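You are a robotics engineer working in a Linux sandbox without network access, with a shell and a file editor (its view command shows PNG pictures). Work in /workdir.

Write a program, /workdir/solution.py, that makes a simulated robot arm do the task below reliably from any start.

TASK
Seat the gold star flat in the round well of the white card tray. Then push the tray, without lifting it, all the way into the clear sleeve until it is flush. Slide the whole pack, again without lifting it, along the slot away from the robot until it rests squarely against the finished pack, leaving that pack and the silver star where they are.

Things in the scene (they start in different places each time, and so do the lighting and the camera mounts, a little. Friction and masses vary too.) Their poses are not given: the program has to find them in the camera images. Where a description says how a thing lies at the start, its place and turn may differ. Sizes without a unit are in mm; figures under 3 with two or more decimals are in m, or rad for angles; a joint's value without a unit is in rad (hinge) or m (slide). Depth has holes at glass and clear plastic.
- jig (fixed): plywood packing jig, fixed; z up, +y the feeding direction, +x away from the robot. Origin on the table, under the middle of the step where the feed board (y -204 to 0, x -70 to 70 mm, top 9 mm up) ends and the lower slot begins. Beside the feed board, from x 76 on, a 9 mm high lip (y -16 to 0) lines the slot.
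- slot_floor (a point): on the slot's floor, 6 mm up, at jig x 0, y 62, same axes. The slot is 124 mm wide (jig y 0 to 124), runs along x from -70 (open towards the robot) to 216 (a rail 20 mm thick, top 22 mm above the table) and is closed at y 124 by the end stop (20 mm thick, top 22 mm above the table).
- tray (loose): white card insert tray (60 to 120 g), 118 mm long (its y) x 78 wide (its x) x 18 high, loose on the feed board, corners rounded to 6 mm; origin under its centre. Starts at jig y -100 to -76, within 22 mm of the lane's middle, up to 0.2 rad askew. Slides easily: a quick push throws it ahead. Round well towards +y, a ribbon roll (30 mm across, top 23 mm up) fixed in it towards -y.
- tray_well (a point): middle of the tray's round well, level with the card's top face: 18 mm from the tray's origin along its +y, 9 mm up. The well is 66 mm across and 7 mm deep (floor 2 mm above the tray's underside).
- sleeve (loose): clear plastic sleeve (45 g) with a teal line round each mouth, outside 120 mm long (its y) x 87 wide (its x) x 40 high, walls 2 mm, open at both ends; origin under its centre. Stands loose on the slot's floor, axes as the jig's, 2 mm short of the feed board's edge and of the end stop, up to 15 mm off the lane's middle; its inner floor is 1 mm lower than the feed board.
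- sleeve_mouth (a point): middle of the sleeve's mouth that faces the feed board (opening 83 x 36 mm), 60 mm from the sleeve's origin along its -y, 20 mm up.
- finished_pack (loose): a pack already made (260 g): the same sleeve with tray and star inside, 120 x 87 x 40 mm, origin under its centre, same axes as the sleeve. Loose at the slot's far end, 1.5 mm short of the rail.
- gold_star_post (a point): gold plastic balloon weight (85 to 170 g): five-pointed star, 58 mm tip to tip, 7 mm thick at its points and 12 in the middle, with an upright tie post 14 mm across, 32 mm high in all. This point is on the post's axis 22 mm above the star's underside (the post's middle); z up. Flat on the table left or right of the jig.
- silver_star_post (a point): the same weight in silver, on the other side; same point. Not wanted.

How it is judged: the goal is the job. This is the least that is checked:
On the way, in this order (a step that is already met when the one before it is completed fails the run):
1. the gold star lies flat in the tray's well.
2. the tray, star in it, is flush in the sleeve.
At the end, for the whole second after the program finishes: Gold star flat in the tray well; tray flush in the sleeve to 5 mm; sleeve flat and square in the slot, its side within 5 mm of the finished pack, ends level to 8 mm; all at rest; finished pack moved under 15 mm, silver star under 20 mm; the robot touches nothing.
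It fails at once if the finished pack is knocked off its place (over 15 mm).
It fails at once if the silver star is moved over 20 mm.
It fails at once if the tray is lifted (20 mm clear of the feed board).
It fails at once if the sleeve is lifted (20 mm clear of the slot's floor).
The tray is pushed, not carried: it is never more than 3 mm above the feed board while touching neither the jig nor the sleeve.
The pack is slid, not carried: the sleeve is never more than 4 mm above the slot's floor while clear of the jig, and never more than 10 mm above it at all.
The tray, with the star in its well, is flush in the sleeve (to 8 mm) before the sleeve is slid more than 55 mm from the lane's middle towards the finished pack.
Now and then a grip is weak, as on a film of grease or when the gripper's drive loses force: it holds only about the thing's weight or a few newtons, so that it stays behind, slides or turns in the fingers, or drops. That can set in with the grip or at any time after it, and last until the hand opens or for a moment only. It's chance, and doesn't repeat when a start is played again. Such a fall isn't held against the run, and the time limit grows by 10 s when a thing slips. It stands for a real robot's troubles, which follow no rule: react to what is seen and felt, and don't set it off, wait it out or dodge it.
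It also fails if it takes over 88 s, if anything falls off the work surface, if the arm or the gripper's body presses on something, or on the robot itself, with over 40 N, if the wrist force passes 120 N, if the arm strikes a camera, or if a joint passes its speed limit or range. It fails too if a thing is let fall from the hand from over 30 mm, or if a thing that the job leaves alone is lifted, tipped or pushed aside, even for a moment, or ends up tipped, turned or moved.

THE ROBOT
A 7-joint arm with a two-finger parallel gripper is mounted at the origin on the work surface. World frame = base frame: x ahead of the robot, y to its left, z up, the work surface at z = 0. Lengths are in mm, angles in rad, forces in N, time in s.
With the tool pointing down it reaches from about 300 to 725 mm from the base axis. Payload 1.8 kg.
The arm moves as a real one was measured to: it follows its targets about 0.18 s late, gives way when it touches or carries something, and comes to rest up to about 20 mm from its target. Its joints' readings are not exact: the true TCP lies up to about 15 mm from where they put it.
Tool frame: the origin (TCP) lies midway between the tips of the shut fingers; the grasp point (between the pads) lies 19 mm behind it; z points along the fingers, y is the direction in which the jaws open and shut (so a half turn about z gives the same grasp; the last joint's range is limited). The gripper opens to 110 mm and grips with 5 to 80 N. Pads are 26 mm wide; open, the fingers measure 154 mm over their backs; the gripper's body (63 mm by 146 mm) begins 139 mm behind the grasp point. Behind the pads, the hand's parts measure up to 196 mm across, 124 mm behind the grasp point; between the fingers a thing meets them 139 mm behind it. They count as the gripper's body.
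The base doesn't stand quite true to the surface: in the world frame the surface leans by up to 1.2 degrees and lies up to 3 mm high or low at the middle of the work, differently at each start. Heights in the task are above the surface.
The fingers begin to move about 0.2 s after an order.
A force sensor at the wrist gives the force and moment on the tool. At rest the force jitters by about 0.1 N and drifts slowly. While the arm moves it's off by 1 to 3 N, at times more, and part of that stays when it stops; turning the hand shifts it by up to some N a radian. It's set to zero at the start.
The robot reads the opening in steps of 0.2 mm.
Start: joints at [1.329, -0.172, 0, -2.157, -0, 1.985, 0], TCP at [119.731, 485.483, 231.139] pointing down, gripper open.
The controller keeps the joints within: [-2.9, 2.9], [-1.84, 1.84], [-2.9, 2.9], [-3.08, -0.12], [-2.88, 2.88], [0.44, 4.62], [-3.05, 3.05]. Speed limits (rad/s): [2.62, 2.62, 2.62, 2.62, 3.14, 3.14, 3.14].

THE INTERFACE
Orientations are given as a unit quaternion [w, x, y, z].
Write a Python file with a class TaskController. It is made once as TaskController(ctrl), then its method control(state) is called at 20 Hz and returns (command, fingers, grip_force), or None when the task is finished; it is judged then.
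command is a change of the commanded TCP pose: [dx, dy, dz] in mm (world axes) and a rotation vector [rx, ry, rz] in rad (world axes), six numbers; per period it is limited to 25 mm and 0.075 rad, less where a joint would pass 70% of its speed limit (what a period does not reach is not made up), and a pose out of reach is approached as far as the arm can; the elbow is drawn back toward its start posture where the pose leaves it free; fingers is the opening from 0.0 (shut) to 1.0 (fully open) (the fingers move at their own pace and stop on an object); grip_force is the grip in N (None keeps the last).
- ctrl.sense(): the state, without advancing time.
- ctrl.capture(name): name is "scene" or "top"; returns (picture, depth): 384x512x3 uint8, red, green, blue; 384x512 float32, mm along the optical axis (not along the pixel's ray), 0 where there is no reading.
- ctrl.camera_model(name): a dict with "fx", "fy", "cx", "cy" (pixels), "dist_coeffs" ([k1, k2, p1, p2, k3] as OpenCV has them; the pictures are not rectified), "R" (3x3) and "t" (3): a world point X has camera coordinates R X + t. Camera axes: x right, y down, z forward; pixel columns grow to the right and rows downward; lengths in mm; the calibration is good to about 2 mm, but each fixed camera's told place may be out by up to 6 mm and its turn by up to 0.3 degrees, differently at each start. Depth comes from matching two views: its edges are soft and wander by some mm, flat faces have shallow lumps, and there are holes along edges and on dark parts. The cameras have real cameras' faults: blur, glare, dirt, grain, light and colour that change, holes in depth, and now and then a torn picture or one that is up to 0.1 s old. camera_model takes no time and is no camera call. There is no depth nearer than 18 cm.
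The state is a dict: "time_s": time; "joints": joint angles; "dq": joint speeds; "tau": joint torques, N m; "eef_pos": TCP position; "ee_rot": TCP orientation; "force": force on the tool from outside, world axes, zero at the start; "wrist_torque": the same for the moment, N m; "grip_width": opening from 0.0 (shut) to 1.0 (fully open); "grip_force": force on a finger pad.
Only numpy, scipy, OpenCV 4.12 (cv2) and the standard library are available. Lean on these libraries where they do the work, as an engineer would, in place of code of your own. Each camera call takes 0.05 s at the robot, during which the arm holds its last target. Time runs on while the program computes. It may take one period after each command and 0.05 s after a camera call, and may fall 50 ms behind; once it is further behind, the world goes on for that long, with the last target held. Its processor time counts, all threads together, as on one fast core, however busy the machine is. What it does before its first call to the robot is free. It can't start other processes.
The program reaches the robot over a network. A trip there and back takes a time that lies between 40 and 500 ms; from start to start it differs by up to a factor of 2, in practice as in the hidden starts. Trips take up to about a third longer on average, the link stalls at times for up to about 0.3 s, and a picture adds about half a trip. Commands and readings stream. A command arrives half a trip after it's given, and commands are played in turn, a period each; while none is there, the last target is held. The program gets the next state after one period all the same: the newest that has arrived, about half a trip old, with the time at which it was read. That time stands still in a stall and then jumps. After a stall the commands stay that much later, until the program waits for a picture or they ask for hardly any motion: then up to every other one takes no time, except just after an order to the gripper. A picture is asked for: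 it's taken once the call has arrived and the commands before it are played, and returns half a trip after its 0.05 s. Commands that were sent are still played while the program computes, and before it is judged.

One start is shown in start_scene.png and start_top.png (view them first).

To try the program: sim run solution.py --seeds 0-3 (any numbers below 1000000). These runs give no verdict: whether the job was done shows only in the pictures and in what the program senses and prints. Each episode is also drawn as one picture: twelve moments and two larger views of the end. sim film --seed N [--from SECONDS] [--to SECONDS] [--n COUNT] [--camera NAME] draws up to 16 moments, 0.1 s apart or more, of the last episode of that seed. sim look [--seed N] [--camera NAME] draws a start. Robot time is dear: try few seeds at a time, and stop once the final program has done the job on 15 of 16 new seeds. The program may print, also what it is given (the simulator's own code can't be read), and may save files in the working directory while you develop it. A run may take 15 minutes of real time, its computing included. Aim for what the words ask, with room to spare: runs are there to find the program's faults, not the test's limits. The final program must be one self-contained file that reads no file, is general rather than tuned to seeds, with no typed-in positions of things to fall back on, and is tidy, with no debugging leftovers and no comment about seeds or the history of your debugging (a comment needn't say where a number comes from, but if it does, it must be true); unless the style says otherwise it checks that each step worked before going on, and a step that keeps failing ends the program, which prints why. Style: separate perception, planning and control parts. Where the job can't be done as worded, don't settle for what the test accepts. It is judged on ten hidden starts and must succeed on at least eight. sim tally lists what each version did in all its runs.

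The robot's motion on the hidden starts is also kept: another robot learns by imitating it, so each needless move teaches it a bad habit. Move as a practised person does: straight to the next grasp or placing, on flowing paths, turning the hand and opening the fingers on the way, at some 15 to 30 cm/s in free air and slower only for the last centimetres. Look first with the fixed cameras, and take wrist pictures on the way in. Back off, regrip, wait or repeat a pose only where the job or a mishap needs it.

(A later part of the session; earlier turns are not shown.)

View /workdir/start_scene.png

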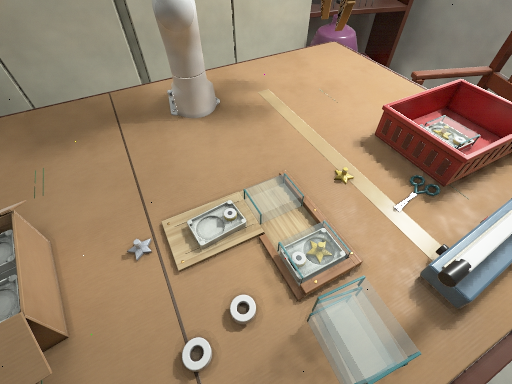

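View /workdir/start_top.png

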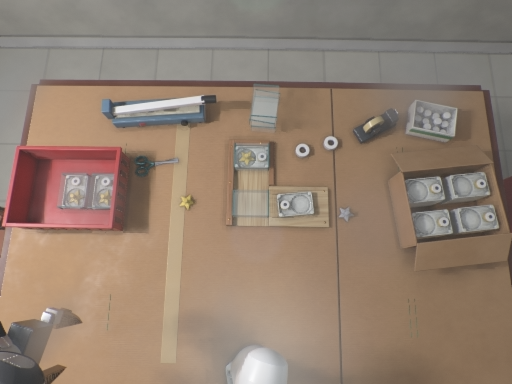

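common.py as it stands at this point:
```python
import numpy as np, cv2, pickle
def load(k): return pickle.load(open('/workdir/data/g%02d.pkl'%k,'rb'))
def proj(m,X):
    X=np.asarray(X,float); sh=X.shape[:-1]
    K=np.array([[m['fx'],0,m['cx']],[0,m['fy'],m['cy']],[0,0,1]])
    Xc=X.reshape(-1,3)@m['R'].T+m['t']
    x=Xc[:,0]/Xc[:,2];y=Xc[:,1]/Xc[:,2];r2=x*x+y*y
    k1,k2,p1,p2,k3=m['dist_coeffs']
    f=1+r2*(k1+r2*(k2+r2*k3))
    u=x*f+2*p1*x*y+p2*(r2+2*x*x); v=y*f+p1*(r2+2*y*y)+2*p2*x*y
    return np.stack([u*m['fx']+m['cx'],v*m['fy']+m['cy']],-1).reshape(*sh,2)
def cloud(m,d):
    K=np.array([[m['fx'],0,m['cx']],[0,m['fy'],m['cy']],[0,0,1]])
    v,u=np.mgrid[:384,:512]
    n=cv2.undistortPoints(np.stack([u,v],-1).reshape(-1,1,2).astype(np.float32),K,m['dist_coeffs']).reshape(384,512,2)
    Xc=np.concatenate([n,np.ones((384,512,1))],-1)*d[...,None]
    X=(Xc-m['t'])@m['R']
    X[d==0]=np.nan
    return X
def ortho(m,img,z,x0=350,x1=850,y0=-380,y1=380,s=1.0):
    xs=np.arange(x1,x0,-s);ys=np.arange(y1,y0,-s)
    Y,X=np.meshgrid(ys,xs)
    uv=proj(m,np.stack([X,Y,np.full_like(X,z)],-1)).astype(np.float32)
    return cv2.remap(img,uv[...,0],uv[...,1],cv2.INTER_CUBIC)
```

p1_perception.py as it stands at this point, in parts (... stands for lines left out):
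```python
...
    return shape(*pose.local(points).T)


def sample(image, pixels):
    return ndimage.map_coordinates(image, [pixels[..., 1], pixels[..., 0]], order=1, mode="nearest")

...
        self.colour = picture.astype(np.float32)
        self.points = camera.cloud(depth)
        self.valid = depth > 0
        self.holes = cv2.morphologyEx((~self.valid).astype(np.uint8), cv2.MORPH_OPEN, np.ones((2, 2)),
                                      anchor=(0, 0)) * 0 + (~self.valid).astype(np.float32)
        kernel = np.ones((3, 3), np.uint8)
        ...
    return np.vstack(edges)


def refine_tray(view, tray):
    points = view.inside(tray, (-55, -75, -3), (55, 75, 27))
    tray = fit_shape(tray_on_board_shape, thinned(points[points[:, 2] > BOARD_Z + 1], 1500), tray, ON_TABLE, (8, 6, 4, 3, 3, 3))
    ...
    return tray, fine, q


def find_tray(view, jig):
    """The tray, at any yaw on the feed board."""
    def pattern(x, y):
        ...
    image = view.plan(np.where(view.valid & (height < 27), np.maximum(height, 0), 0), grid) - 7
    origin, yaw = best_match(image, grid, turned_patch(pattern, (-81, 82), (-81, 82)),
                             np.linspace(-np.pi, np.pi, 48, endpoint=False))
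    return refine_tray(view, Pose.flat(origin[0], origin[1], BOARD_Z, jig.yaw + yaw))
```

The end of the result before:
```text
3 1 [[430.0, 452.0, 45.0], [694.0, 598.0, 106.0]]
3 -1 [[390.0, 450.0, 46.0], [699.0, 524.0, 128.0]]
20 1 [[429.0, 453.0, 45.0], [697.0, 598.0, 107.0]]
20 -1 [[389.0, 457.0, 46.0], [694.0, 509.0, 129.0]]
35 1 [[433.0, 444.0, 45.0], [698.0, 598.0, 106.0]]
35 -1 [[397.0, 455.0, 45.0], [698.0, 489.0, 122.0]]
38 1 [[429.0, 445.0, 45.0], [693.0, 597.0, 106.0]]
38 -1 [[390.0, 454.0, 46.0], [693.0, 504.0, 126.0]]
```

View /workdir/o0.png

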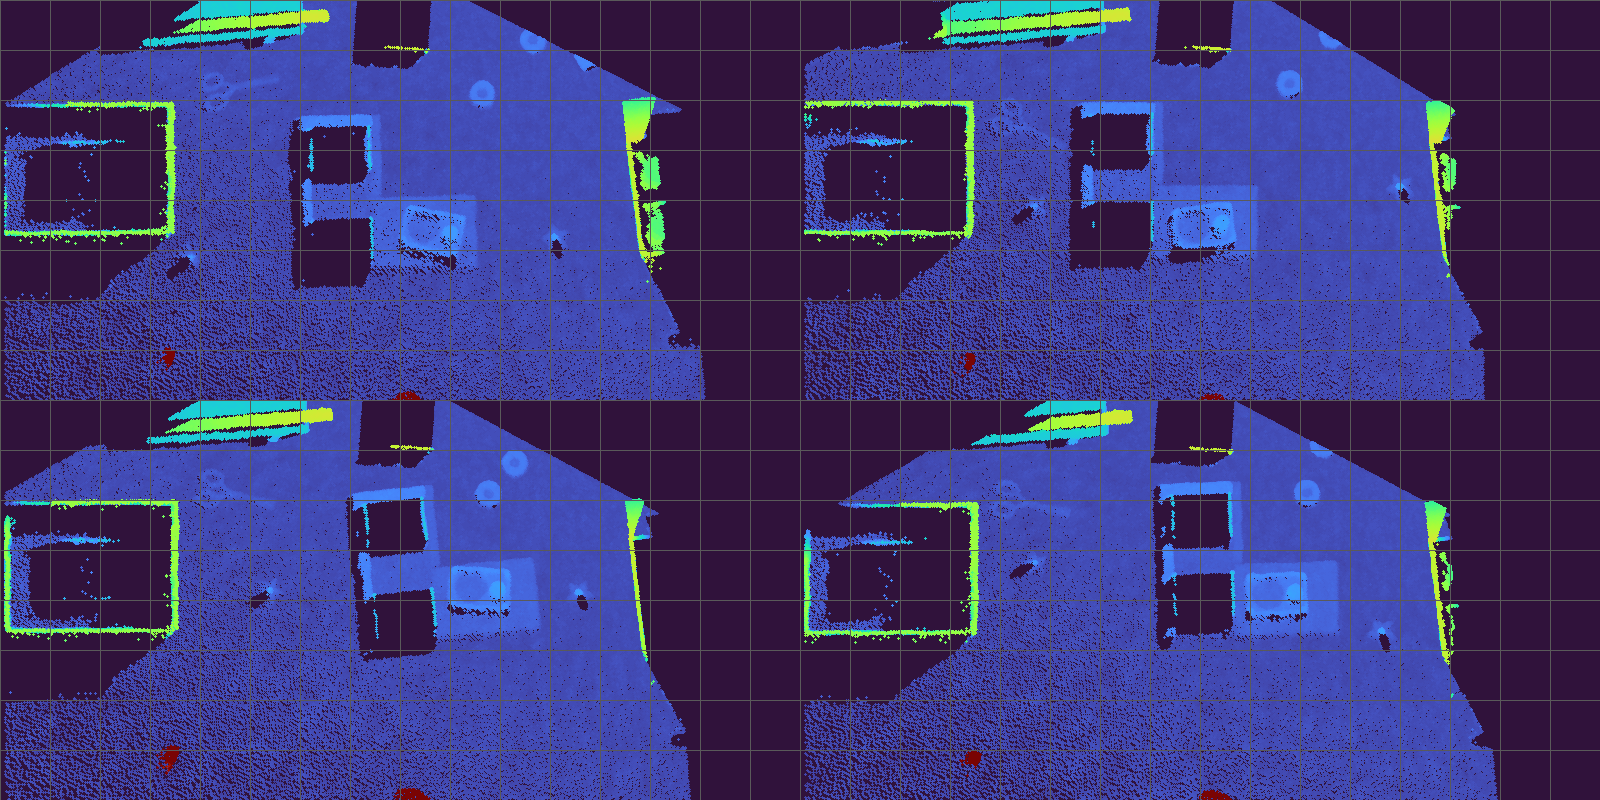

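```bash
cd /workdir; python3 - <<'E'
s=open('p1_perception.py').read()
a=s.index('HP = [');b=s.index('# ----',a)
s=s[:a]+'''def sleeve_shape(x, y, z):
    return overlap(np.abs(x) - SLEEVE_HALF_X, np.abs(y) - SLEEVE_HALF_Y, span(z, 0, SLEEVE_HEIGHT))


def hand_shape(opening):
    def shape(x, y, z):
        x, y = np.abs(x), np.abs(y)
        out = y - opening / 2
        body = overlap(x - 24, y - 70, span(z, -231.3, -163))
        mount = overlap(x - 14.3, span(out, 13, 40.5), span(z, -145.7, -122.4))
        back = 0.92 * (out - np.interp(-z, [0, 48, 83, 122], [1, 21.5, 34.4, 37]))
        finger = overlap(x - 12, np.maximum(-out, back), span(z, -122.4, 0))
        return np.minimum.reduce([body, mount, finger])
    return shape


'''+s[b:]
a=s.index('        self.holes =');b=s.index('        kernel =')
s=s[:a]+"        self.holes = (~self.valid).astype(np.float32)\n"+s[b:]
s=s.replace('''def sample(image''','''def distance_to_any(things, points):
    """Distance to the nearest of several (shape, pose) pairs."""
    return np.minimum.reduce([distance_to(shape, pose, points) for shape, pose in things])


def in_sight(camera, points, things, margin, start=3.0):
    """Which points the camera sees past the given things, with a margin."""
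    towards = camera.pose.p - points
    towards /= np.linalg.norm(towards, axis=1)[:, None]
    steps = start + np.r_[np.arange(0, 40, 3.0), np.arange(40, 330, 8.0)]
    rays = points + steps[:, None, None] * towards
    return distance_to_any(things, rays.reshape(-1, 3)).reshape(len(steps), -1).min(0) > margin


def sample(image''')
a=s.index('def refine_tray');b=s.index('def find_tray')
s=s[:a]+'''def fit_tray_edges(view, tray, others, reaches):
    edges = tray_edges()
    if others:
        edges = edges[in_sight(view.camera, tray.at(edges[:, 0]), others, 3.0)]
    if len(edges) < 30:
        return tray, 0.0
    return fit_edges(view.camera, -np.log(view.colour[..., 2] + 10), edges, tray, ON_TABLE, reaches)


def refine_tray(view, tray, others=()):
    """The tray near a known pose, by depth and then by its edges, and how well it fits (0 to 1)."""
    points = view.inside(tray, (-55, -75, 1), (55, 75, 27))
    if others:
        points = points[distance_to_any(others, points) > 4]
    if len(points) < 100:
        return tray, 0.0
    tray = fit_shape(tray_on_board_shape, thinned(points, 1200), tray, ON_TABLE, (8, 6, 4, 3, 3, 3))
    return fit_tray_edges(view, tray, others, (2, 1.5, 1.5))


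'''+s[b:]
s+='''

def find_hand(view, guess, opening, rough):
    """The hand near where the arm believes it is, or None if it does not fit."""
    shape = hand_shape(opening)
    points = view.inside(guess, (-55, -120, -245), (55, 120, -25), view.solid)
    points = thinned(points[points[:, 2] > 55], 1200)
    if len(points) < 300:
        return None
    hand = guess
    if rough:
        away = (guess.p - view.camera.pose.p) / np.linalg.norm(guess.p - view.camera.pose.p)
        hand = fit_shape(shape, points, Pose(guess.p + 10 * away, guess.R), [0, 1, 2], (20, 15, 12, 10))
    hand = fit_shape(shape, points, hand, FREE, (8, 6, 4, 3, 3, 3))
    error = hand.minus(guess)
    fits = np.mean(np.abs(distance_to(shape, hand, points)) < 2.5) > 0.55
    return hand if fits and np.linalg.norm(error[:3]) < 32 and np.linalg.norm(error[3:]) < 0.1 else None


def goldness(colour):
    """Green over blue: about 0 on silver and card, 0.3 on the table and 0.6 on gold."""
    return np.log((colour[..., 1] + 8) / (colour[..., 2] + 8))


def star_edges(camera, star):
    """The star's outline in the picture: the foot of the sides that face the camera, the top of the others."""
    eye = star.local(camera.pose.p)[:2]
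    edges = []
    for tip_angle in np.arange(5) * 2 * np.pi / 5:
        tip = STAR_RADIUS * np.array([np.cos(tip_angle), np.sin(tip_angle)])
        for side in (-1, 1):
            angle = tip_angle + side * np.pi / 5
            along = tip - STAR_NOTCH * np.array([np.cos(angle), np.sin(angle)])
            outward = side * np.array([-along[1], along[0]]) / np.linalg.norm(along)
            z = 0 if np.dot(eye - tip, outward) > 0 else 7
            edges.append(segment((*(tip - 0.8 * along), z), (*(tip - 0.1 * along), z), (*outward, 0), 1.8))
    return np.vstack(edges)


def fit_star(view, guess, others, freedoms):
    """The star near a pose of unknown yaw, by depth, and the number of points that lie on it."""
    points = view.inside(guess, (-42, -42, -12), (42, 42, 46))
    points = points[distance_to_any(others, points) > 2.5]
    if len(points) < 20:
        return guess, 0

    def support(pose):
        return np.sum(1 / (1 + (distance_to(star_shape, pose, points) / 1.5) ** 2))

    starts = [Pose(guess.p, guess.R @ turn(UP * yaw)) for yaw in np.arange(4) * np.pi / 10]
    star = max((fit_shape(star_shape, points, start, UPRIGHT, (8, 6, 4, 3)) for start in starts), key=support)
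    star = fit_shape(star_shape, points, star, freedoms, (3, 3, 2.5, 2.5))
    return star, int(np.sum(np.abs(distance_to(star_shape, star, points)) < 2.5))


def sharpen_star(view, star, others):
    """The star's place at a known height, by its outline against the white card."""
    edges = star_edges(view.camera, star)
    outside = star.at(edges[:, 0] + 2.5 * (edges[:, 2] - edges[:, 0]))
    edges = edges[in_sight(view.camera, outside, [(star_shape, star), *others], 1.0)]
    if len(edges) < 20:
        return star, 0.0
    return fit_edges(view.camera, -goldness(view.colour), edges, star, ON_TABLE, (2, 1.5, 1.5))


def find_gold_star(view, known, near=None):
    """The most golden star-sized thing that stands out from the known things, or None."""
    x, y, z = view.points.transpose(2, 0, 1)
    mask = view.valid & (span(x, 280, 730) < 0) & (np.abs(y) < 520) & (z > 15)
    mask[mask] = distance_to_any(known, view.points[mask].astype(float)) > 7
    count, labels, boxes, _ = cv2.connectedComponentsWithStats(mask.astype(np.uint8))
    gold = goldness(view.colour)
    table_gold = np.median(gold[view.valid & (np.abs(z) < 3)])
    best = (-0.04, None)
    for label in 1 + np.flatnonzero(span(boxes[1:, cv2.CC_STAT_AREA], 8, 900) < 0):
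        u, v, width, height, _ = boxes[label]
        window = np.s_[v:v + height, u:u + width]
        blob = labels[window] == label
        points = view.points[window][blob].astype(float)
        score = np.median(gold[window][blob]) - table_gold
        top = np.percentile(points[:, 2], 90)
        if score <= best[0] or not 25 < top < 88 or np.ptp(points[:, :2], axis=0).max() > 75:
            continue
        head = points[points[:, 2] > top - 4].mean(0)
        guess = Pose.flat(head[0], head[1], max(0.0, top + 1 - STAR_HEIGHT), 0)
        star, support = fit_star(view, guess, known, FREE if guess.p[2] > 4 else UPRIGHT)
        if support > 25:
            best = (score, star)
    return best[1]
'''
s=s.replace("def find_gold_star(view, known, near=None)","def find_gold_star(view, known)")
open('p1_perception.py','w').write(s)
E
cat > p2_control.py <<'E'


# ------------------------------------------------------------------------------------------------
# Control: a model of the arm
# ------------------------------------------------------------------------------------------------
PERIOD = 0.05
LINKS = [(0, 333, 0), (0, 0, -1), (0, 316, 1), (82.5, 0, 1), (-82.5, 384, -1), (0, 0, 1), (88, 0, 1)]
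FLANGE, TOOL = 107.0, 348.3
LUMPS = [(2, 3.9), (3, 2.0), (4, 3.0), (6, 2.0)]  # (joint, kg) of the masses that move with the arm
FRICTION = np.array([1.1, 1.3, 0.7, 1.3, 0.65, 0.5, 0.45])  # N m
STIFFNESS = np.diag([40.0, 30, 50, 25, 35, 25, 10]), np.diag([750.0, 750, 750, 15, 15, 15])
DAMPING = np.diag([4.0, 6, 5, 5, 3, 2, 1]), np.diag([37.0, 37, 37, 2, 2, 2])
WRIST_LIMIT = 2.75


class Chain:
    """The arm's geometry at given joint angles."""

    def __init__(self, joints):
        frame, origins, axes = np.eye(4), [], []
        for (a, d, twist), angle in zip(LINKS, joints):
            c, s, ct, st = np.cos(angle), np.sin(angle), 1 - abs(twist), twist
            frame = frame @ [[c, -s, 0, a], [s * ct, c * ct, -st, -d * st], [s * st, c * st, ct, d * ct],
                             [0, 0, 0, 1]]
            origins.append(frame[:3, 3])
            axes.append(frame[:3, 2])
        self.origins, self.axes = np.array(origins), np.array(axes)
        self.tcp = Pose(self.along_tool(TOOL), frame[:3, :3])

    def along_tool(self, distance):
        return self.origins[6] + distance * self.axes[6]

    def jacobian(self, point, last=6, unit=1.0):
        columns = np.c_[np.cross(self.axes, point - self.origins) / unit, self.axes]
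        columns[last + 1:] = 0
        return columns.T

    def inertia(self):
        lumps = [(self.origins[joint], joint, kg) for joint, kg in LUMPS] + [(self.along_tool(150), 6, 2.0)]
        levers = [self.jacobian(point, joint, 1000)[:3] * np.sqrt(kg) for point, joint, kg in lumps]
        return sum(lever.T @ lever for lever in levers) + 0.06 * np.eye(7)

    def in_joints(self, gains):
        """A gain given for the joints and for the flange, as one matrix for the joints."""
        jacobian = self.jacobian(self.along_tool(FLANGE), unit=1000)
        return gains[0] + jacobian.T @ gains[1] @ jacobian


def reported_pose(state):
    return Pose(np.array(state["eef_pos"], float), Rotation.from_quat(np.roll(state["ee_rot"], -1)).as_matrix())


class Calibration:
    """Where the camera sees the hand, less where the joints put it.

    A Kalman filter over the joints' offsets and the shift and turn of the camera.
    """

    def __init__(self):
        self.estimate = np.zeros(13)
        self.covariance = np.diag(np.square([0.008] * 7 + [4.0] * 3 + [0.004] * 3))
        self.sightings = 0

    @staticmethod
    def design(chain):
        tcp = chain.tcp.p
        return np.c_[chain.jacobian(tcp), np.eye(6, 3), np.r_[np.cross(np.eye(3), tcp).T, np.eye(3)]]

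    def error(self, chain):
        return self.design(chain) @ self.estimate

    def update(self, chain, seen):
        self.covariance[7:10, 7:10] += 0.7 * np.eye(3)
        design = self.design(chain)
        noise = np.diag(np.square([1.3, 1.3, 1.0] + [0.012] * 3))
        gain = self.covariance @ design.T @ np.linalg.inv(design @ self.covariance @ design.T + noise)
        self.estimate += gain @ (seen.minus(chain.tcp) - design @ self.estimate)
        self.covariance -= gain @ design @ self.covariance
        self.sightings += 1


class Servo:
    """Turns wanted poses into commands.

    The arm is a soft spring with dry friction in its joints. The torque that a motion needs is fed
    forward as a stretch of that spring, and a slow integrator takes up the rest.
    """

    def __init__(self, state):
        self.joints = np.array(state["joints"], float)
        self.chain = Chain(self.joints)
        self.speed, self.sliding, self.bias = np.zeros(7), np.zeros(7), np.zeros(6)
        self.commanded = self.expected = reported_pose(state)
        self.sent = deque([self.commanded] * 5, maxlen=5)
        self.heading, self.time = np.zeros(3), None

    def trim(self, state, pressing):
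        """The part of the tracking error that the integrator may act on."""
        advance = 0.6 * self.sent[0].minus(self.expected)
        self.expected = self.expected.moved(advance)
        fresh, self.time = state["time_s"] != self.time, state["time_s"]
        error = self.expected.minus(reported_pose(state)) * fresh
        self.heading += 0.4 * (advance[:3] / PERIOD - self.heading)
        for direction in (self.heading / np.hypot(np.linalg.norm(self.heading), 8.0), pressing):
            error[:3] -= direction * (direction @ error[:3])
        speed = np.linalg.norm(advance * [1, 1, 1, 100, 100, 100]) / PERIOD
        limit = np.array([5, 5, 5, 0.03, 0.03, 0.03])
        if np.any(pressing):
            error[3:5] = 0
        return np.clip(error, -limit, limit) / (1 + (speed / 60) ** 2)

    def command(self, state, wanted, pressing):
        self.sent.append(wanted)
        error = self.trim(state, pressing)
        self.bias = np.clip(self.bias + 0.08 * error, [-25] * 3 + [-0.12] * 3, [25] * 3 + [0.12] * 3)

        jacobian = self.chain.jacobian(self.chain.tcp.p)
        inverse = np.linalg.pinv(jacobian)
        elbow = -0.04 * self.joints[2] * (np.eye(7) - inverse @ jacobian)[2]
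        step = inverse @ wanted.minus(self.chain.tcp) + elbow / max(1.0, np.abs(elbow).max() / 0.005)
        self.joints = self.joints + step
        self.chain = Chain(self.joints)
        self.sliding = np.clip(self.sliding + (step + 0.06 * inverse @ error) / 0.0007, -1, 1)
        torque = (0.8 * FRICTION * self.sliding + self.chain.in_joints(DAMPING) @ step / PERIOD
                  + self.chain.inertia() @ (step / PERIOD - self.speed) / PERIOD)
        self.speed = step / PERIOD
        stretch = jacobian @ np.linalg.solve(self.chain.in_joints(STIFFNESS), torque)

        change = wanted.moved(stretch + self.bias).minus(self.commanded)
        change[:3] /= max(1.0, np.linalg.norm(change[:3]) / 24)
        change[3:] /= max(1.0, np.linalg.norm(change[3:]) / 0.074)
        self.commanded = self.commanded.moved(change)
        return change


# ------------------------------------------------------------------------------------------------
# Control: smooth moves in the table frame
# ------------------------------------------------------------------------------------------------
FAST, NEAR, GENTLE, TURN_RATE = 260.0, 130.0, 50.0, 1.15
NO_PRESS = np.zeros(3)


def stance(point, yaw, lean=(0.0, 0.0)):
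    """The hand pointing down at a point, jaws along `yaw`, the tips leaning ahead by `lean` (x, y)."""
    return np.r_[point, lean[1], -lean[0], yaw]


def stance_pose(vector):
    c, s = np.cos(vector[5]), np.sin(vector[5])
    return Pose(vector[:3].copy(), turn([vector[3], vector[4], 0]) @ [[-s, c, 0], [c, s, 0], [0, 0, -1]])


def pose_stance(pose, yaw_near):
    jaws, fingers = pose.R[:, 1], pose.R[:, 2]
    return stance(pose.p, yaw_near + wrap(np.arctan2(jaws[1], jaws[0]) - yaw_near), fingers[:2])


def raised(vector, z):
    return np.r_[vector[:2], z, vector[3:]]


def smooth_path(start, legs, rounding):
    """One stance per period along (stance, speed) legs, with the ends and the corners rounded."""
    points, times = [start], [0.0]
    for target, speed in legs:
        change = target - points[-1]
        times.append(times[-1] + max(np.linalg.norm(change[:3]) / speed, abs(change[5]) / TURN_RATE, 1e-3))
        points.append(target)
    window = np.hanning(round(rounding / PERIOD) + 2)[1:-1]
    ticks = np.arange(2 - len(window), np.ceil(times[-1] / PERIOD) + len(window)) * PERIOD
    return np.stack([np.convolve(np.interp(ticks, times, column), window / window.sum(), "valid")
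                     for column in np.transpose(points)], 1)


class Arm:
    """The arm and the gripper. Its moves are generators that yield once per period."""

    def __init__(self, state, table):
        self.state, self.table = state, table
        self.servo, self.calibration = Servo(state), Calibration()
        self.forces = deque([np.zeros(3)], maxlen=3)
        self.opening_order, self.grip_force, self.pressing = MAX_OPENING, 20.0, NO_PRESS
        self.goal = pose_stance(self.pose(), state["joints"][0] - state["joints"][6] - np.pi / 2)

    def sense(self, state):
        self.state = state
        self.forces.append(np.array(state["force"], float))

    def output(self):
        goal = stance_pose(self.goal)
        wanted = Pose(self.table.at(goal.p), self.table.R @ goal.R)
        wanted = wanted.moved(-self.calibration.error(self.servo.chain))
        return (self.servo.command(self.state, wanted, self.pressing), self.opening_order / MAX_OPENING,
                self.grip_force)

    @property
    def force(self):
        return np.mean(self.forces, 0)

    @property
    def opening(self):
        return self.state["grip_width"] * MAX_OPENING

    def pose(self):
        """Where the hand is now, as the camera would see it."""
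        chain = Chain(self.state["joints"])
        seen = chain.tcp.moved(self.calibration.error(chain))
        return Pose(self.table.local(seen.p), self.table.R.T @ seen.R)

    def calibrate(self, hand):
        """Take in a sighting of the hand without moving it."""
        before = pose_stance(self.pose(), self.goal[5])
        self.calibration.update(Chain(self.state["joints"]), Pose(self.table.at(hand.p), self.table.R @ hand.R))
        self.goal = self.goal + pose_stance(self.pose(), self.goal[5]) - before

    def jaw_yaw(self, yaw, point, then_turn=0.0):
        """Of the two hand turns that give a jaw direction, the nearer one within the wrist's range."""
        middle = np.arctan2(point[1], point[0]) - np.pi / 2
        options = self.goal[5] + wrap(yaw - self.goal[5], np.pi) + np.array([0, -np.pi, np.pi])
        excess = np.maximum(np.abs(options - middle), np.abs(options + then_turn - middle)) - WRIST_LIMIT
        return options[np.argmin(np.abs(options - self.goal[5]) + 100 * np.maximum(excess, 0))]

    def move(self, *legs, rounding=0.55, pressing=NO_PRESS, stop=None, halfway=None):
        """Follow the legs. Returns False if `stop()` became true on the way."""
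        self.pressing = pressing
        path = smooth_path(self.goal, legs, rounding)
        for index, self.goal in enumerate(path):
            if halfway and index == len(path) // 3:
                halfway()
            yield
            if stop and stop():
                yield from self.brake(self.goal - path[max(0, index - 1)])
                return False
        return True

    def brake(self, step):
        count = int(np.linalg.norm(step[:3]) / 1.5)
        for share in np.linspace(1, 0, count + 2)[1:-1]:
            self.goal = self.goal + share * step
            yield

    def settle(self, tolerance=None, patience=0.6):
        """Let the arm catch up: until it is still, and within `tolerance` of its goal if one is given."""
        for tick in range(round(patience / PERIOD)):
            chain = Chain(self.state["joints"])
            speed = np.linalg.norm(chain.jacobian(chain.tcp.p)[:3] @ self.state["dq"])
            miss = np.linalg.norm(self.pose().p - self.goal[:3])
            if tick >= 2 and speed < 10 and miss < (tolerance or 12):
                return
            yield

    def resisted(self, direction, limit):
        """A test for whether the force against a direction has grown by `limit` from now."""
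        start = self.force
        return lambda: (start - self.force) @ direction > limit

    def fingers(self, opening, force=None):
        self.opening_order, self.grip_force = opening, force or self.grip_force

    def await_fingers(self):
        """Wait until the fingers have moved and stopped."""
        start = self.opening
        recent = deque(maxlen=3)
        for _ in range(24):
            yield
            if not recent or recent[-1][0] != self.state["time_s"]:
                recent.append((self.state["time_s"], self.opening))
            stopped = len(recent) == 3 and abs(recent[0][1] - self.opening) < 0.5
            if abs(self.opening - self.opening_order) < 1.5 or (stopped and abs(self.opening - start) > 2):
                return
E
cat > p3_plan.py <<'E'


# ------------------------------------------------------------------------------------------------
# Planning: the steps of the job
# ------------------------------------------------------------------------------------------------
POST_GRIP_Z = 15.0     # fingertips above the star's underside
POST_OPENING, RELEASE_OPENING, TRAY_OPENING, PUSH_OPENING = 44.0, 32.0, 98.0, 40.0
TRAY_GRIP_BACK = 38.0  # the pads hold the tray this far behind its middle
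TIPS_Z = BOARD_Z + 5.0
TRIES = 4


class Job:
    def __init__(self, ctrl):
        self.ctrl = ctrl
        self.camera = Camera(ctrl.camera_model("scene"))
        self.arm = self.view = self.jig = self.sleeve = self.tray = self.star = self.obstacles = None

    def note(self, *words):
        pass

    # Looking

    def survey(self):
        """Find everything before the first move."""
        for _ in range(TRIES):
            picture, depth = self.ctrl.capture("scene")
            self.camera = Camera(self.ctrl.camera_model("scene"))
            table = self.camera.level(depth)
            self.view = View(self.camera, picture, depth)
            self.jig = find_jig(self.view)
            self.sleeve, sleeve_fit = self.see_sleeve(0.0, 7)
            self.tray, tray_fit = find_tray(self.view, self.jig)
            self.star = find_gold_star(self.view, self.surroundings())
            self.note("survey", self.jig.p, self.jig.yaw, sleeve_fit, tray_fit, self.star)
            if sleeve_fit > 0.6 and tray_fit > 0.45 and self.star:
                break
        else:
            raise Failure("the jig, the sleeve, the tray and the gold star are not all seen")
        points = self.view.inside(WORLD, (280, -620, 18), (760, 620, 200), self.view.solid)
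        self.obstacles = thinned(points, 1500)
        self.arm = Arm(self.ctrl.sense(), table)

    def see_sleeve(self, x, reach):
        sleeve, fit = find_sleeve(self.view, self.jig, x, reach)
        return sleeve, fit

    def surroundings(self):
        finished = Pose(self.jig.at([FINISHED_X, SLOT_MIDDLE, SLOT_Z]), self.jig.R)
        return [(jig_shape, self.jig), (tray_shape, self.tray), (sleeve_shape, self.sleeve),
                (sleeve_shape, finished)]

    def hand(self):
        return hand_shape(self.arm.opening), self.arm.pose()

    def look(self):
        """Take a picture, and learn from it where the hand really is."""
        arm = self.arm
        for _ in range(TRIES):
            self.view = View(self.camera, *self.ctrl.capture("scene"))
            arm.sense(self.ctrl.sense())
            hand = find_hand(self.view, arm.pose(), arm.opening, arm.calibration.sightings < 2)
            if hand:
                self.note("hand", hand.minus(arm.pose())[:3], hand.minus(arm.pose())[3:] * 1e3)
                arm.calibrate(hand)
                return
        raise Failure("the hand is not seen where the arm puts it")

    def see_tray(self, guess, others):
        for _ in range(TRIES):
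            for tray, fit in (refine_tray(self.view, guess, others), (None, 0)):
                if tray is None:
                    tray, fit = find_tray(self.view, self.jig, others)
                self.note("tray", self.jig.local(tray.p), wrap(tray.yaw - self.jig.yaw), "fit", fit, "moved", tray.p - guess.p)
                if fit > 0.5:
                    self.tray = tray
                    return
            self.look()
        raise Failure("the tray is not seen")

    def well(self):
        return self.tray.at([0, WELL_Y, WELL_FLOOR])

    def seated_star(self):
        return star_shape, Pose(self.well(), self.tray.R)

    # Free moves

    def clearance(self, stances, opening):
        """How near the hand comes to the things around it, the star aside."""
        x, y = np.meshgrid(np.linspace(-1, 1, 7) * SLEEVE_HALF_X, np.linspace(-1, 1, 9) * SLEEVE_HALF_Y)
        roof = np.c_[x.ravel(), y.ravel(), np.full(x.size, SLEEVE_HEIGHT)]
        points = np.vstack([self.obstacles[np.linalg.norm(self.obstacles - self.star.p, axis=1) > 45]]
                           + [pose.at(roof) for _, pose in self.surroundings()[2:]])
        shape = hand_shape(opening)
        return min(distance_to(shape, stance_pose(vector), points).min() for vector in stances)

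    def star_grasp(self):
        """The stance that holds the post: clear of the things around, with little turning of the hand."""
        point = self.star.at([0, 0, POST_GRIP_Z])
        now, later = self.arm.goal[5], self.facing_camera()
        axis = self.star.R[:, 2]

        def cost(yaw):
            room = self.clearance([stance(point, yaw)], POST_OPENING)
            uprighting = abs(np.cross(axis, [np.cos(yaw), np.sin(yaw), 0])[2])
            turning = (yaw - now) ** 2 + wrap(yaw - later, np.pi) ** 2
            return turning + 0.4 * max(0.0, 32 - room) + 30 * uprighting

        yaws = [self.arm.jaw_yaw(yaw, point) for yaw in np.linspace(0, np.pi, 12, endpoint=False)]
        return stance(point, min(yaws, key=cost))

    def facing_camera(self):
        """The jaw direction at the well that lets the camera see between the fingers."""
        sight = self.well() - self.camera.pose.p
        return np.arctan2(sight[1], sight[0]) + np.pi / 2

    def route(self, target):
        """Legs to a stance: as straight as the robot's own base and the things on the table allow."""
        start = self.arm.goal
        for z in target[2] + np.arange(0, 160, 30):
            above = raised(target, z)
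            course = (above - start)[:2]
            share = np.clip(-start[:2] @ course / max(course @ course, 1.0), 0, 1)
            nearest = start + share * (above - start)
            nearest[:2] *= max(1.0, 390 / np.linalg.norm(nearest[:2]))
            legs = [(nearest, FAST)] * bool(0.1 < share < 0.9) + [(above, FAST), (target, FAST)]
            path = smooth_path(start, legs, 0.7)[::4]
            if self.clearance(path, POST_OPENING) > min(35, self.clearance([start, target], POST_OPENING) - 3):
                break
        return legs

    # The star

    def pick_star(self):
        arm = self.arm
        grasp = self.star_grasp()
        arm.fingers(POST_OPENING)
        yield from arm.move(*self.route(raised(grasp, grasp[2] + 40)), rounding=0.7)
        yield from arm.settle()
        self.look()
        blocked = arm.resisted(-UP, 8)
        reached = yield from arm.move((raised(grasp, grasp[2] + 20), 90), (grasp, 70), rounding=0.4, stop=blocked)
        if not reached:
            return False
        yield from arm.settle(2.5, 0.3)
        arm.fingers(0, 30)
        yield from arm.await_fingers()
        self.note("grasp", arm.pose().p - grasp[:3], arm.opening, arm.state["grip_force"], arm.force)
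        return self.holding_star()

    def holding_star(self):
        return 9 < self.arm.opening < 20

    def carry_star(self):
        arm = self.arm
        hover = stance(self.well() + UP * (POST_GRIP_Z + 26), arm.jaw_yaw(self.facing_camera(), self.well()))
        line = np.linspace(arm.goal[:3], hover[:3], 30)
        line[:, 2] = SLOT_Z
        over_sleeve = distance_to_any(self.surroundings()[2:], line).min() < STAR_RADIUS + 20
        height = POST_GRIP_Z + (SLOT_Z + SLEEVE_HEIGHT + 22 if over_sleeve else BOARD_Z + ROLL_TOP + 16)
        height = max(height, arm.goal[2] + 15)
        held = yield from arm.move((raised(arm.goal, height), 170), (raised(hover, height), FAST), (hover, NEAR),
                                   stop=lambda: not self.holding_star())
        if held:
            yield from arm.settle(2.0)
        return self.holding_star()

    def see_held_star(self):
        """The star's pose in the fingers, or None if it is not there."""
        for _ in range(2):
            self.look()
            hand = self.hand()
            guess = Pose(hand[1].at([0, 0, POST_GRIP_Z]), np.eye(3))
            rough, support = fit_star(self.view, guess, [hand, *self.surroundings()], FREE)
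            star, fit = sharpen_star(self.view, rough, [hand])
            self.note("held", hand[1].local(rough.p), hand[1].local(star.p), "tilt", rotvec(star.R), support, fit)
            if support > 50 and self.holding_star():
                return star if fit > 0.5 and np.linalg.norm(star.p - rough.p) < 4 else rough
        return None

    def lower_star(self):
        """Line the star up with the well and set it down. Returns whether it reached the floor."""
        arm = self.arm
        for _ in range(3):
            star = self.see_held_star()
            if not star:
                return False
            down = np.r_[arm.pose().p + self.well() - star.p, 0, 0, arm.goal[5]]
            above = raised(down, min(arm.goal[2], down[2] + 14))
            yield from arm.move((above, 40), rounding=0.4)
            yield from arm.settle(1.2, 0.4)
            self.note("above", arm.pose().p - above[:3], arm.force)
            touched = arm.resisted(-UP, 5)
            yield from arm.move((raised(down, down[2] - 3), 35), rounding=0.25, pressing=UP, stop=touched)
            yield from arm.settle()
            self.note("down", arm.pose().p - down[:3], arm.force)
            if not self.holding_star():
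                return False
            if arm.pose().p[2] - down[2] < 3.5:
                return True
            yield from arm.move((raised(arm.goal, down[2] + 22), NEAR), rounding=0.3)
            yield from arm.settle()
        return True

    def let_go_of_star(self):
        arm = self.arm
        arm.fingers(RELEASE_OPENING)
        yield from arm.await_fingers()
        clear = max(arm.goal[2] + 12, BOARD_Z + WELL_FLOOR + STAR_HEIGHT + 14)
        yield from arm.move((raised(arm.goal, clear), NEAR), rounding=0.35)
        yield from arm.settle()

    def star_is_seated(self):
        """Look at the tray: does the star lie flat on the floor of the well?"""
        self.look()
        self.see_tray(self.tray, [self.hand(), self.seated_star()])
        others = [self.hand(), *self.surroundings()]
        star, support = fit_star(self.view, self.seated_star()[1], others, FREE)
        offset = star.p - self.well()
        self.note("seated?", offset, rotvec(star.R), star.tilt, support)
        return support > 50 and np.linalg.norm(offset[:2]) < 6.5 and offset[2] < 2.5 and star.tilt < 0.11

    def search_star(self):
        """After a mishap: find the star again, if need be with the hand out of the way."""
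        arm = self.arm
        for _ in range(3):
            self.star = find_gold_star(self.view, [self.hand(), *self.surroundings()])
            self.note("search", self.star)
            if self.star:
                return
            away = arm.goal + np.array([-25, 0, 60, 0, 0, 0])
            yield from arm.move((away, FAST))
            yield from arm.settle()
            self.look()
        raise Failure("the gold star is lost, or no longer stands on its base")

    def seat_star(self):
        for _ in range(TRIES + 1):
            if (yield from self.pick_star()) and (yield from self.carry_star()):
                yield from self.lower_star()
            yield from self.let_go_of_star()
            if self.star_is_seated():
                return
            yield from self.search_star()
        raise Failure("the gold star could not be seated in the well")

    # The tray

    def tray_askew(self):
        """The tray's turn from the lane; either end may lead."""
        return wrap(self.tray.yaw - self.jig.yaw, np.pi)

    def in_lane(self, y, z):
        return self.jig.at([self.jig.local(self.sleeve.p)[0], y, z])

    def grip_tray(self):
        """Take the tray by its sides near its rear end."""
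        arm = self.arm
        askew = self.tray_askew()
        frame = Pose.flat(*self.tray.p, self.jig.yaw + askew)
        point = frame.at([0, -TRAY_GRIP_BACK, TIPS_Z - BOARD_Z])
        grip = stance(point, arm.jaw_yaw(frame.yaw, point, -askew))
        arm.fingers(TRAY_OPENING)
        reached = yield from arm.move((raised(grip, arm.goal[2]), FAST), (raised(grip, TIPS_Z + 16), NEAR), (grip, 70),
                                      rounding=0.45, stop=arm.resisted(-UP, 9))
        if not reached:
            return False
        yield from arm.settle(2.5, 0.3)
        arm.fingers(0, 12)
        yield from arm.await_fingers()
        self.note("tray grip", arm.pose().p - grip[:3], arm.opening, arm.state["grip_force"], arm.force)
        return abs(arm.opening - 2 * TRAY_HALF_X) < 6

    def guiding(self, y, steps=1):
        """Stances that take the held tray square into the lane at jig y, with a light press on the board."""
        hand = pose_stance(self.arm.pose(), self.arm.goal[5])
        target, askew = self.in_lane(y, BOARD_Z), self.tray_askew()
        stances = []
        for share in np.linspace(0, 1, steps + 1)[1:]:
            point = self.tray.p + share * (target - self.tray.p) + turn(-UP * share * askew) @ (hand[:3] - self.tray.p)
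            stances.append(stance([*point[:2], TIPS_Z - 1.5], hand[5] - share * askew))
        return stances

    def guide_tray(self):
        """Slide the tray into line with the sleeve and start its nose in the mouth."""
        arm = self.arm
        waiting = -TRAY_HALF_Y - 9 - 10 * (abs(self.tray_askew()) > 0.6)
        for _ in range(TRIES):
            legs = [(vector, 90) for vector in self.guiding(waiting, 6)]
            yield from arm.move(*legs, rounding=0.45, pressing=UP)
            yield from arm.settle(3.0)
            self.look()
            expected = Pose(self.in_lane(waiting, BOARD_Z), turn(-UP * self.tray_askew()) @ self.tray.R)
            self.see_tray(expected, [self.hand(), self.seated_star()])
            aside = self.sleeve.local(self.tray.p)[0]
            self.note("lined", aside, self.tray_askew(), arm.force, arm.pose().p[2])
            if abs(aside) < 5 and abs(self.tray_askew()) < 0.07:
                break
        else:
            return False
        y = self.jig.local(self.tray.p)[1]
        nose_at = [self.guiding(max(y, nose - TRAY_HALF_Y))[0] for nose in (-3, 20)]
        forward = self.jig.R[:, 1]
        jammed = arm.resisted(forward, 7)
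        free = yield from arm.move((nose_at[0], 25), (nose_at[1], GENTLE), rounding=0.35, pressing=UP, stop=jammed)
        yield from arm.settle()
        self.note("nose in", free, arm.pose().p - nose_at[1][:3], arm.force)
        self.tray = Pose(self.in_lane(20 - TRAY_HALF_Y, BOARD_Z), turn(-UP * self.tray_askew()) @ self.tray.R)
        return free and not jammed()

    def push_tray(self):
        """Get behind the tray and push it until the fingers meet the sleeve. Returns whether they did."""
        arm = self.arm
        forward = self.jig.R[:, 1]
        yaw = arm.jaw_yaw(self.jig.yaw, self.tray.p)

        def behind(y):
            return stance(self.in_lane(y - PAD_HALF, TIPS_Z), yaw, 0.05 * forward[:2])

        rear = self.jig.local(self.tray.p)[1] - TRAY_HALF_Y
        flush = SLOT_WIDTH - 2 * TRAY_HALF_Y
        arm.fingers(TRAY_OPENING - 4)
        yield from arm.await_fingers()
        yield from arm.move((behind(rear - 12), NEAR), rounding=0.35)
        yield from arm.settle()
        arm.fingers(PUSH_OPENING, 30)
        yield from arm.await_fingers()
        stopped = arm.resisted(forward, 7)
        yield from arm.move((behind(rear + 2), GENTLE), (behind(flush - 14), 75), (behind(flush + 7), 30),
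                            rounding=0.35, pressing=forward, stop=stopped)
        yield from arm.settle()
        short = flush - PAD_HALF - self.jig.local(arm.pose().p)[1]
        self.note("pushed; short", short, self.jig.local(arm.pose().p) - self.jig.local(arm.goal[:3]), arm.force)
        return short < 5

    # The pack

    def behind_pack(self, x):
        """The stance that touches the side of a pack whose middle is at jig x."""
        point = self.jig.at([x - SLEEVE_HALF_X - PAD_HALF, SLOT_MIDDLE + 2, SLOT_Z + 8])
        return stance(point, self.arm.jaw_yaw(self.jig.yaw + np.pi / 2, point), 0.04 * self.jig.R[:2, 0])

    def go_behind_pack(self):
        arm = self.arm
        height = SLOT_Z + SLEEVE_HEIGHT + 20
        back = arm.goal - np.r_[22 * self.jig.R[:, 1], 0, 0, 0]
        ready = self.behind_pack(self.jig.local(self.sleeve.p)[0] - 12)
        arm.fingers(PUSH_OPENING + 10)
        yield from arm.move((raised(back, TIPS_Z + 6), NEAR), (raised(back, height), 170),
                            (raised(ready, height), FAST), (ready, NEAR), rounding=0.45)
        yield from arm.settle()

    def tray_depth(self):
        """The jig y of the tray's middle, seen through the sleeve, and how well it fits."""
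        guess = Pose(self.in_lane(SLOT_MIDDLE + 2, BOARD_Z - 1), self.tray.R)
        tray, fit = fit_tray_edges(self.view, guess, [self.hand(), (star_shape, Pose(guess.at([0, WELL_Y, WELL_FLOOR]), guess.R))], (3, 2, 1.5, 1.5))
        self.note("in sleeve", self.sleeve.local(tray.p), self.jig.local(tray.p), fit)
        return self.jig.local(tray.p)[1], fit

    def slide_pack(self):
        arm = self.arm
        outward = self.jig.R[:, 0]
        home = FINISHED_X - 2 * SLEEVE_HALF_X
        x = self.jig.local(self.sleeve.p)[0]
        yield from arm.move((self.behind_pack(x + 2), GENTLE), (self.behind_pack(home - 12), 75),
                            (self.behind_pack(home + 4), 25),
                            rounding=0.35, pressing=outward, stop=arm.resisted(outward, 7))
        yield from arm.settle()
        self.note("slid", self.jig.local(arm.pose().p)[0] + PAD_HALF + SLEEVE_HALF_X, arm.force)
        back = arm.goal - np.r_[22 * outward, 0, 0, 0]
        yield from arm.move((raised(back, back[2] + 6), NEAR), (raised(back, SLOT_Z + SLEEVE_HEIGHT + 25), 170), rounding=0.4)
        yield from arm.settle()
        self.look()
        guess = Pose(self.jig.at([home, SLOT_MIDDLE, SLOT_Z]), self.jig.R)
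        self.sleeve, fit = fit_edges(self.camera, 1 - cv2.blur(self.view.holes, (3, 3)), sleeve_edges(False), guess, ON_TABLE, (4, 3, 2, 2))
        self.note("pack", self.jig.local(self.sleeve.p), self.sleeve.yaw - self.jig.yaw, fit)
        self.tray_depth()

    def run(self):
        yield from self.seat_star()
        if not ((yield from self.grip_tray()) and (yield from self.guide_tray()) and (yield from self.push_tray())):
            raise Failure("tray")
        yield from self.go_behind_pack()
        self.look()
        self.sleeve, fit = self.see_sleeve(self.jig.local(self.sleeve.p)[0], 4)
        self.tray_depth()
        yield from self.slide_pack()


class TaskController:
    def __init__(self, ctrl):
        cv2.setNumThreads(1)
        self.job = Job(ctrl)
        self.steps = self.job.run()

    def control(self, state):
        job = self.job
        try:
            if job.arm is None:
                job.survey()
            else:
                job.arm.sense(state)
            next(self.steps)
        except StopIteration:
            return None
        except Failure as failure:
            print("Stopped:", failure)
            return None
        return job.arm.output()
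E
sed -i 's/^def find_tray(view, jig):/def find_tray(view, jig, others=()):/; s/BOARD_Z, jig.yaw + yaw))$/BOARD_Z, jig.yaw + yaw), others)/' p1_perception.py
cat > dev_tail.py <<'E'


import pickle, time, traceback, os
np.set_printoptions(precision=2, suppress=True, linewidth=200)
def _note(self, *w):
    print('%5.1f' % (self.arm.state['time_s'] if self.arm else 0), *[('%.3f' % x if isinstance(x, float) else (np.r_[x.p, x.tilt] if isinstance(x, Pose) else x)) for x in w])
Job.note = _note
_TC = TaskController
class TaskController(_TC):
    def __init__(s, ctrl):
        s.pics = []; s.log = []; s.ctrl = ctrl
        class C:
            camera_model = staticmethod(ctrl.camera_model); sense = staticmethod(ctrl.sense)
            @staticmethod
            def capture(n):
                r = ctrl.capture(n); j = s.job
                s.pics.append(dict(pic=r, st=ctrl.sense(), hand=tuple(j.arm.pose()) if j.arm else None, tray=j.tray and tuple(j.tray), sleeve=j.sleeve and tuple(j.sleeve)))
                return r
        super().__init__(C)
    def control(s, st):
        try: r = super().control(st)
        except Exception: print(traceback.format_exc()); r = None
        a = s.job.arm
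        if a: s.log.append((st, a.goal.copy(), pose_stance(a.pose(), a.goal[5]), a.opening_order, None if r is None else r[0]))
        if r is None:
            m = s.ctrl.camera_model('scene'); h = '%.0f_%.0f' % tuple(m['t'][:2] * 10); print('id', h)
            pickle.dump(dict(pics=s.pics, log=s.log, m=m, jig=s.job.jig and tuple(s.job.jig)), open('/workdir/data/r%s.pkl' % h, 'wb'))
        return r
E
cat > go.sh <<'E'
#!/bin/bash
# usage: go.sh seeds [extra.py]
cd /workdir; [ -f p1_perception.py ] && cat p1_perception.py p2_control.py p3_plan.py > solution.py
cat solution.py dev_tail.py $2 > dev.py
sim run dev.py --seeds $1 > run.log; cat run.log
python3 - <<'P'
import re,os
for s,h in re.findall(r'seed (\d+):.*?id (\S+)',open('run.log').read(),re.S):
    os.rename('data/r%s.pkl'%h,'data/run%s.pkl'%s)
P
E
chmod +x go.sh; cat p1_perception.py p2_control.py p3_plan.py > solution.py
cat > t5.py <<'E'
from common import load
from solution import *
import time
np.set_printoptions(precision=1,suppress=True,linewidth=220)
for k in range(40):
    d=load(k)
    class C:
        camera_model=staticmethod(lambda n:d[n+'_m']);capture=staticmethod(lambda n:d[n][0]);sense=staticmethod(lambda:d['state'])
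    j=Job(C);t0=time.time();j.survey();t1=time.time();g=j.star_grasp();legs=j.route(raised(g,g[2]+40));t2=time.time();p=smooth_path(j.arm.goal,legs,.7)
    print(k,j.star.p,'%.2f'%j.star.tilt,'yaw %.2f'%g[5],'clr %.0f %.0f'%(j.clearance([g],44),j.clearance(p,44)),[l[0][:3] for l in legs[:-1]],'T %.1f cpu %.2f %.2f'%(len(p)/20,t1-t0,t2-t1))
E
OMP_NUM_THREADS=1 python3 t5.py
```

```text
0 [463.5 353.   -2.4] 0.00 yaw 0.52 clr 59 54 [array([181.8, 463.5, 183.1]), array([463.5, 353. ,  52.6])] T 2.2 cpu 0.18 0.01
1 [ 575.9 -326.5   -1.3] 0.00 yaw 0.52 clr 100 55 [array([339.4, 192.1, 158. ]), array([ 575.9, -326.5,   53.7])] T 4.3 cpu 0.17 0.01
2 [ 542.1 -352.4   -1.2] 0.00 yaw -1.05 clr 47 48 [array([348.7, 174.7, 154.4]), array([ 542.1, -352.4,   53.8])] T 4.4 cpu 0.15 0.01
3 [382.8 421.8  -1.1] 0.00 yaw -1.05 clr 55 56 [array([382.8, 421.8,  53.9])] T 1.9 cpu 0.15 0.01
4 [ 416.  -275.7   -0.8] 0.00 yaw 0.52 clr 124 59 [array([362.8, 143. , 136.1]), array([ 416. , -275.7,   54.2])] T 4.0 cpu 0.15 0.01
5 [375.7 378.5  -1.6] 0.00 yaw -1.05 clr 79 80 [array([195.2, 455.8, 170.7]), array([375.7, 378.5,  53.4])] T 1.9 cpu 0.17 0.01
6 [401.8 276.2  -3.1] 0.00 yaw -1.05 clr 131 138 [array([273. , 370.9, 127.1]), array([401.8, 276.2,  51.9])] T 2.2 cpu 0.18 0.01
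7 [425.7 294.7  -1. ] 0.00 yaw -1.05 clr 106 114 [array([256.6, 402.5, 146.3]), array([425.7, 294.7,  54. ])] T 2.2 cpu 0.18 0.01
8 [ 563.6 -257.4   -0.5] 0.00 yaw 0.52 clr 110 66 [array([334.4, 200.7, 161.2]), array([ 563.6, -257.4,   54.5])] T 4.1 cpu 0.19 0.01
9 [ 382.8 -356.5   -1. ] 0.00 yaw 0.26 clr 110 89 [array([371.9, 117.6, 142.3]), array([ 382.8, -356.5,   54. ])] T 4.3 cpu 0.20 0.01
10 [402.8 268.8  -0.5] 0.00 yaw 0.52 clr 121 126 [array([278.3, 364. , 126.4]), array([402.8, 268.8,  54.5])] T 2.2 cpu 0.19 0.01
11 [366.3 260.1  -2.3] 0.00 yaw 0.52 clr 67 75 [array([295.4, 324.6, 106.5]), array([366.3, 260.1,  52.7])] T 2.1 cpu 0.19 0.01
12 [381.2 382.6  -0.3] 0.00 yaw -1.05 clr 71 72 [array([178. , 461.1, 205.6]), array([381.2, 382.6,  54.7])] T 1.9 cpu 0.20 0.01
13 [ 554.7 -290.3   -0.7] 0.00 yaw -1.05 clr 106 58 [array([339.8, 191.3, 154.7]), array([ 554.7, -290.3,   54.3])] T 4.2 cpu 0.17 0.01
14 [ 543.1 -265.3   -0.7] 0.00 yaw 0.52 clr 111 50 [array([340.1, 190.9, 158.3]), array([ 543.1, -265.3,   54.3])] T 4.0 cpu 0.20 0.01
15 [451.6 302.2  -1.9] 0.00 yaw 0.52 clr 76 84 [array([239.2, 422.5, 165. ]), array([451.6, 302.2,  53.1])] T 2.3 cpu 0.20 0.01
16 [ 618.9 -315.6   -1.5] 0.00 yaw -1.05 clr 74 49 [array([330.6, 206.8, 165.7]), array([ 618.9, -315.6,   53.5])] T 4.4 cpu 0.19 0.01
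17 [508.9 336.4  -2.5] 0.00 yaw -1.05 clr 57 57 [array([182.4, 464.6, 196.5]), array([508.9, 336.4,  52.5])] T 2.4 cpu 0.16 0.01
18 [413.2 400.8  -0.6] 0.00 yaw -1.05 clr 41 41 [array([413.2, 400.8,  54.4])] T 2.0 cpu 0.16 0.01
19 [545.9 318.   -2. ] 0.00 yaw -1.05 clr 79 68 [array([184.6, 462.3, 200.3]), array([545.9, 318. ,  53. ])] T 2.5 cpu 0.16 0.01
20 [ 523.5 -401.    -0.8] 0.00 yaw 0.52 clr 36 39 [array([355.2, 161.1, 168.8]), array([ 523.5, -401. ,   54.2])] T 4.5 cpu 0.16 0.01
21 [ 494.6 -389.2   -0.6] 0.00 yaw 0.52 clr 49 54 [array([357.8, 155.1, 152.4]), array([ 494.6, -389.2,   54.4])] T 4.5 cpu 0.16 0.01
22 [ 507.1 -296.3   -1.5] 0.00 yaw -1.05 clr 97 51 [array([348.8, 174.4, 153.2]), array([ 507.1, -296.3,   53.5])] T 4.2 cpu 0.15 0.01
23 [457.2 391.5  -1. ] 0.00 yaw 0.26 clr 37 34 [array([457.2, 391.5,  54. ])] T 2.2 cpu 0.14 0.01
24 [ 394.3 -264.7   -1.5] 0.00 yaw -0.79 clr 86 86 [array([366.8, 132.5, 138.2]), array([ 394.3, -264.7,   53.5])] T 4.0 cpu 0.17 0.01
25 [ 357.1 -254.2   -0.9] 0.00 yaw 0.52 clr 162 84 [array([370.7, 121.2, 132.3]), array([ 357.1, -254.2,   54.1])] T 3.9 cpu 0.16 0.01
26 [501.  350.6  -1.3] 0.00 yaw -0.79 clr 57 62 [array([163.2, 468.3, 213.8]), array([501. , 350.6,  53.7])] T 2.4 cpu 0.16 0.01
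27 [444.1 342.6  -2.3] 0.00 yaw 0.52 clr 73 69 [array([204.9, 451.2, 184.7]), array([444.1, 342.6,  52.7])] T 2.2 cpu 0.14 0.01
28 [ 548.  -300.    -1.2] 0.00 yaw 0.52 clr 126 79 [array([342.8, 186. , 157.6]), array([ 548. , -300. ,   53.8])] T 4.2 cpu 0.20 0.01
29 [ 399.1 -279.5   -0.7] 0.00 yaw 0.52 clr 172 85 [array([366.1, 134.5, 147. ]), array([ 399.1, -279.5,   54.3])] T 4.0 cpu 0.20 0.01
30 [ 365.4 -254.2   -1.9] 0.00 yaw 0.52 clr 169 78 [array([370.4, 122.1, 140.8]), array([ 365.4, -254.2,   53.1])] T 3.9 cpu 0.15 0.01
31 [476.6 259.6  -2.1] 0.00 yaw -0.79 clr 137 123 [array([257.9, 400.5, 161.9]), array([476.6, 259.6,  52.9])] T 2.4 cpu 0.21 0.01
32 [532.  369.4  -1.8] 0.00 yaw 0.52 clr 45 35 [array([532. , 369.4,  53.2])] T 2.5 cpu 0.21 0.01
33 [ 462.  -311.9   -0.9] 0.00 yaw 0.52 clr 128 81 [array([357.7, 155.4, 147.6]), array([ 462. , -311.9,   54.1])] T 4.2 cpu 0.21 0.01
34 [460.6 328.7  -1.4] 0.00 yaw -1.05 clr 65 75 [array([204.9, 446.1, 181.1]), array([460.6, 328.7,  53.6])] T 2.2 cpu 0.21 0.01
35 [516.8 262.8  -0.7] 0.00 yaw -1.05 clr 121 107 [array([236.5, 420.5, 172.7]), array([516.8, 262.8,  54.3])] T 2.5 cpu 0.18 0.01
36 [ 460.7 -355.5   -0.9] 0.00 yaw -1.05 clr 56 55 [array([360.9, 147.7, 149.9]), array([ 460.7, -355.5,   54.1])] T 4.3 cpu 0.17 0.01
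37 [ 452.1 -268.6   -0.6] 0.00 yaw -1.05 clr 78 45 [array([356.3, 158.6, 153.4]), array([ 452.1, -268.6,   54.4])] T 4.0 cpu 0.16 0.02
38 [571.6 333.9  -2.1] 0.00 yaw -1.05 clr 54 49 [array([571.6, 333.9,  52.9])] T 2.6 cpu 0.16 0.01
39 [ 438.6 -248.    -0.9] 0.00 yaw 0.52 clr 185 82 [array([358.5, 153.5, 141.5]), array([ 438.6, -248. ,   54.1])] T 3.9 cpu 0.16 0.01
```

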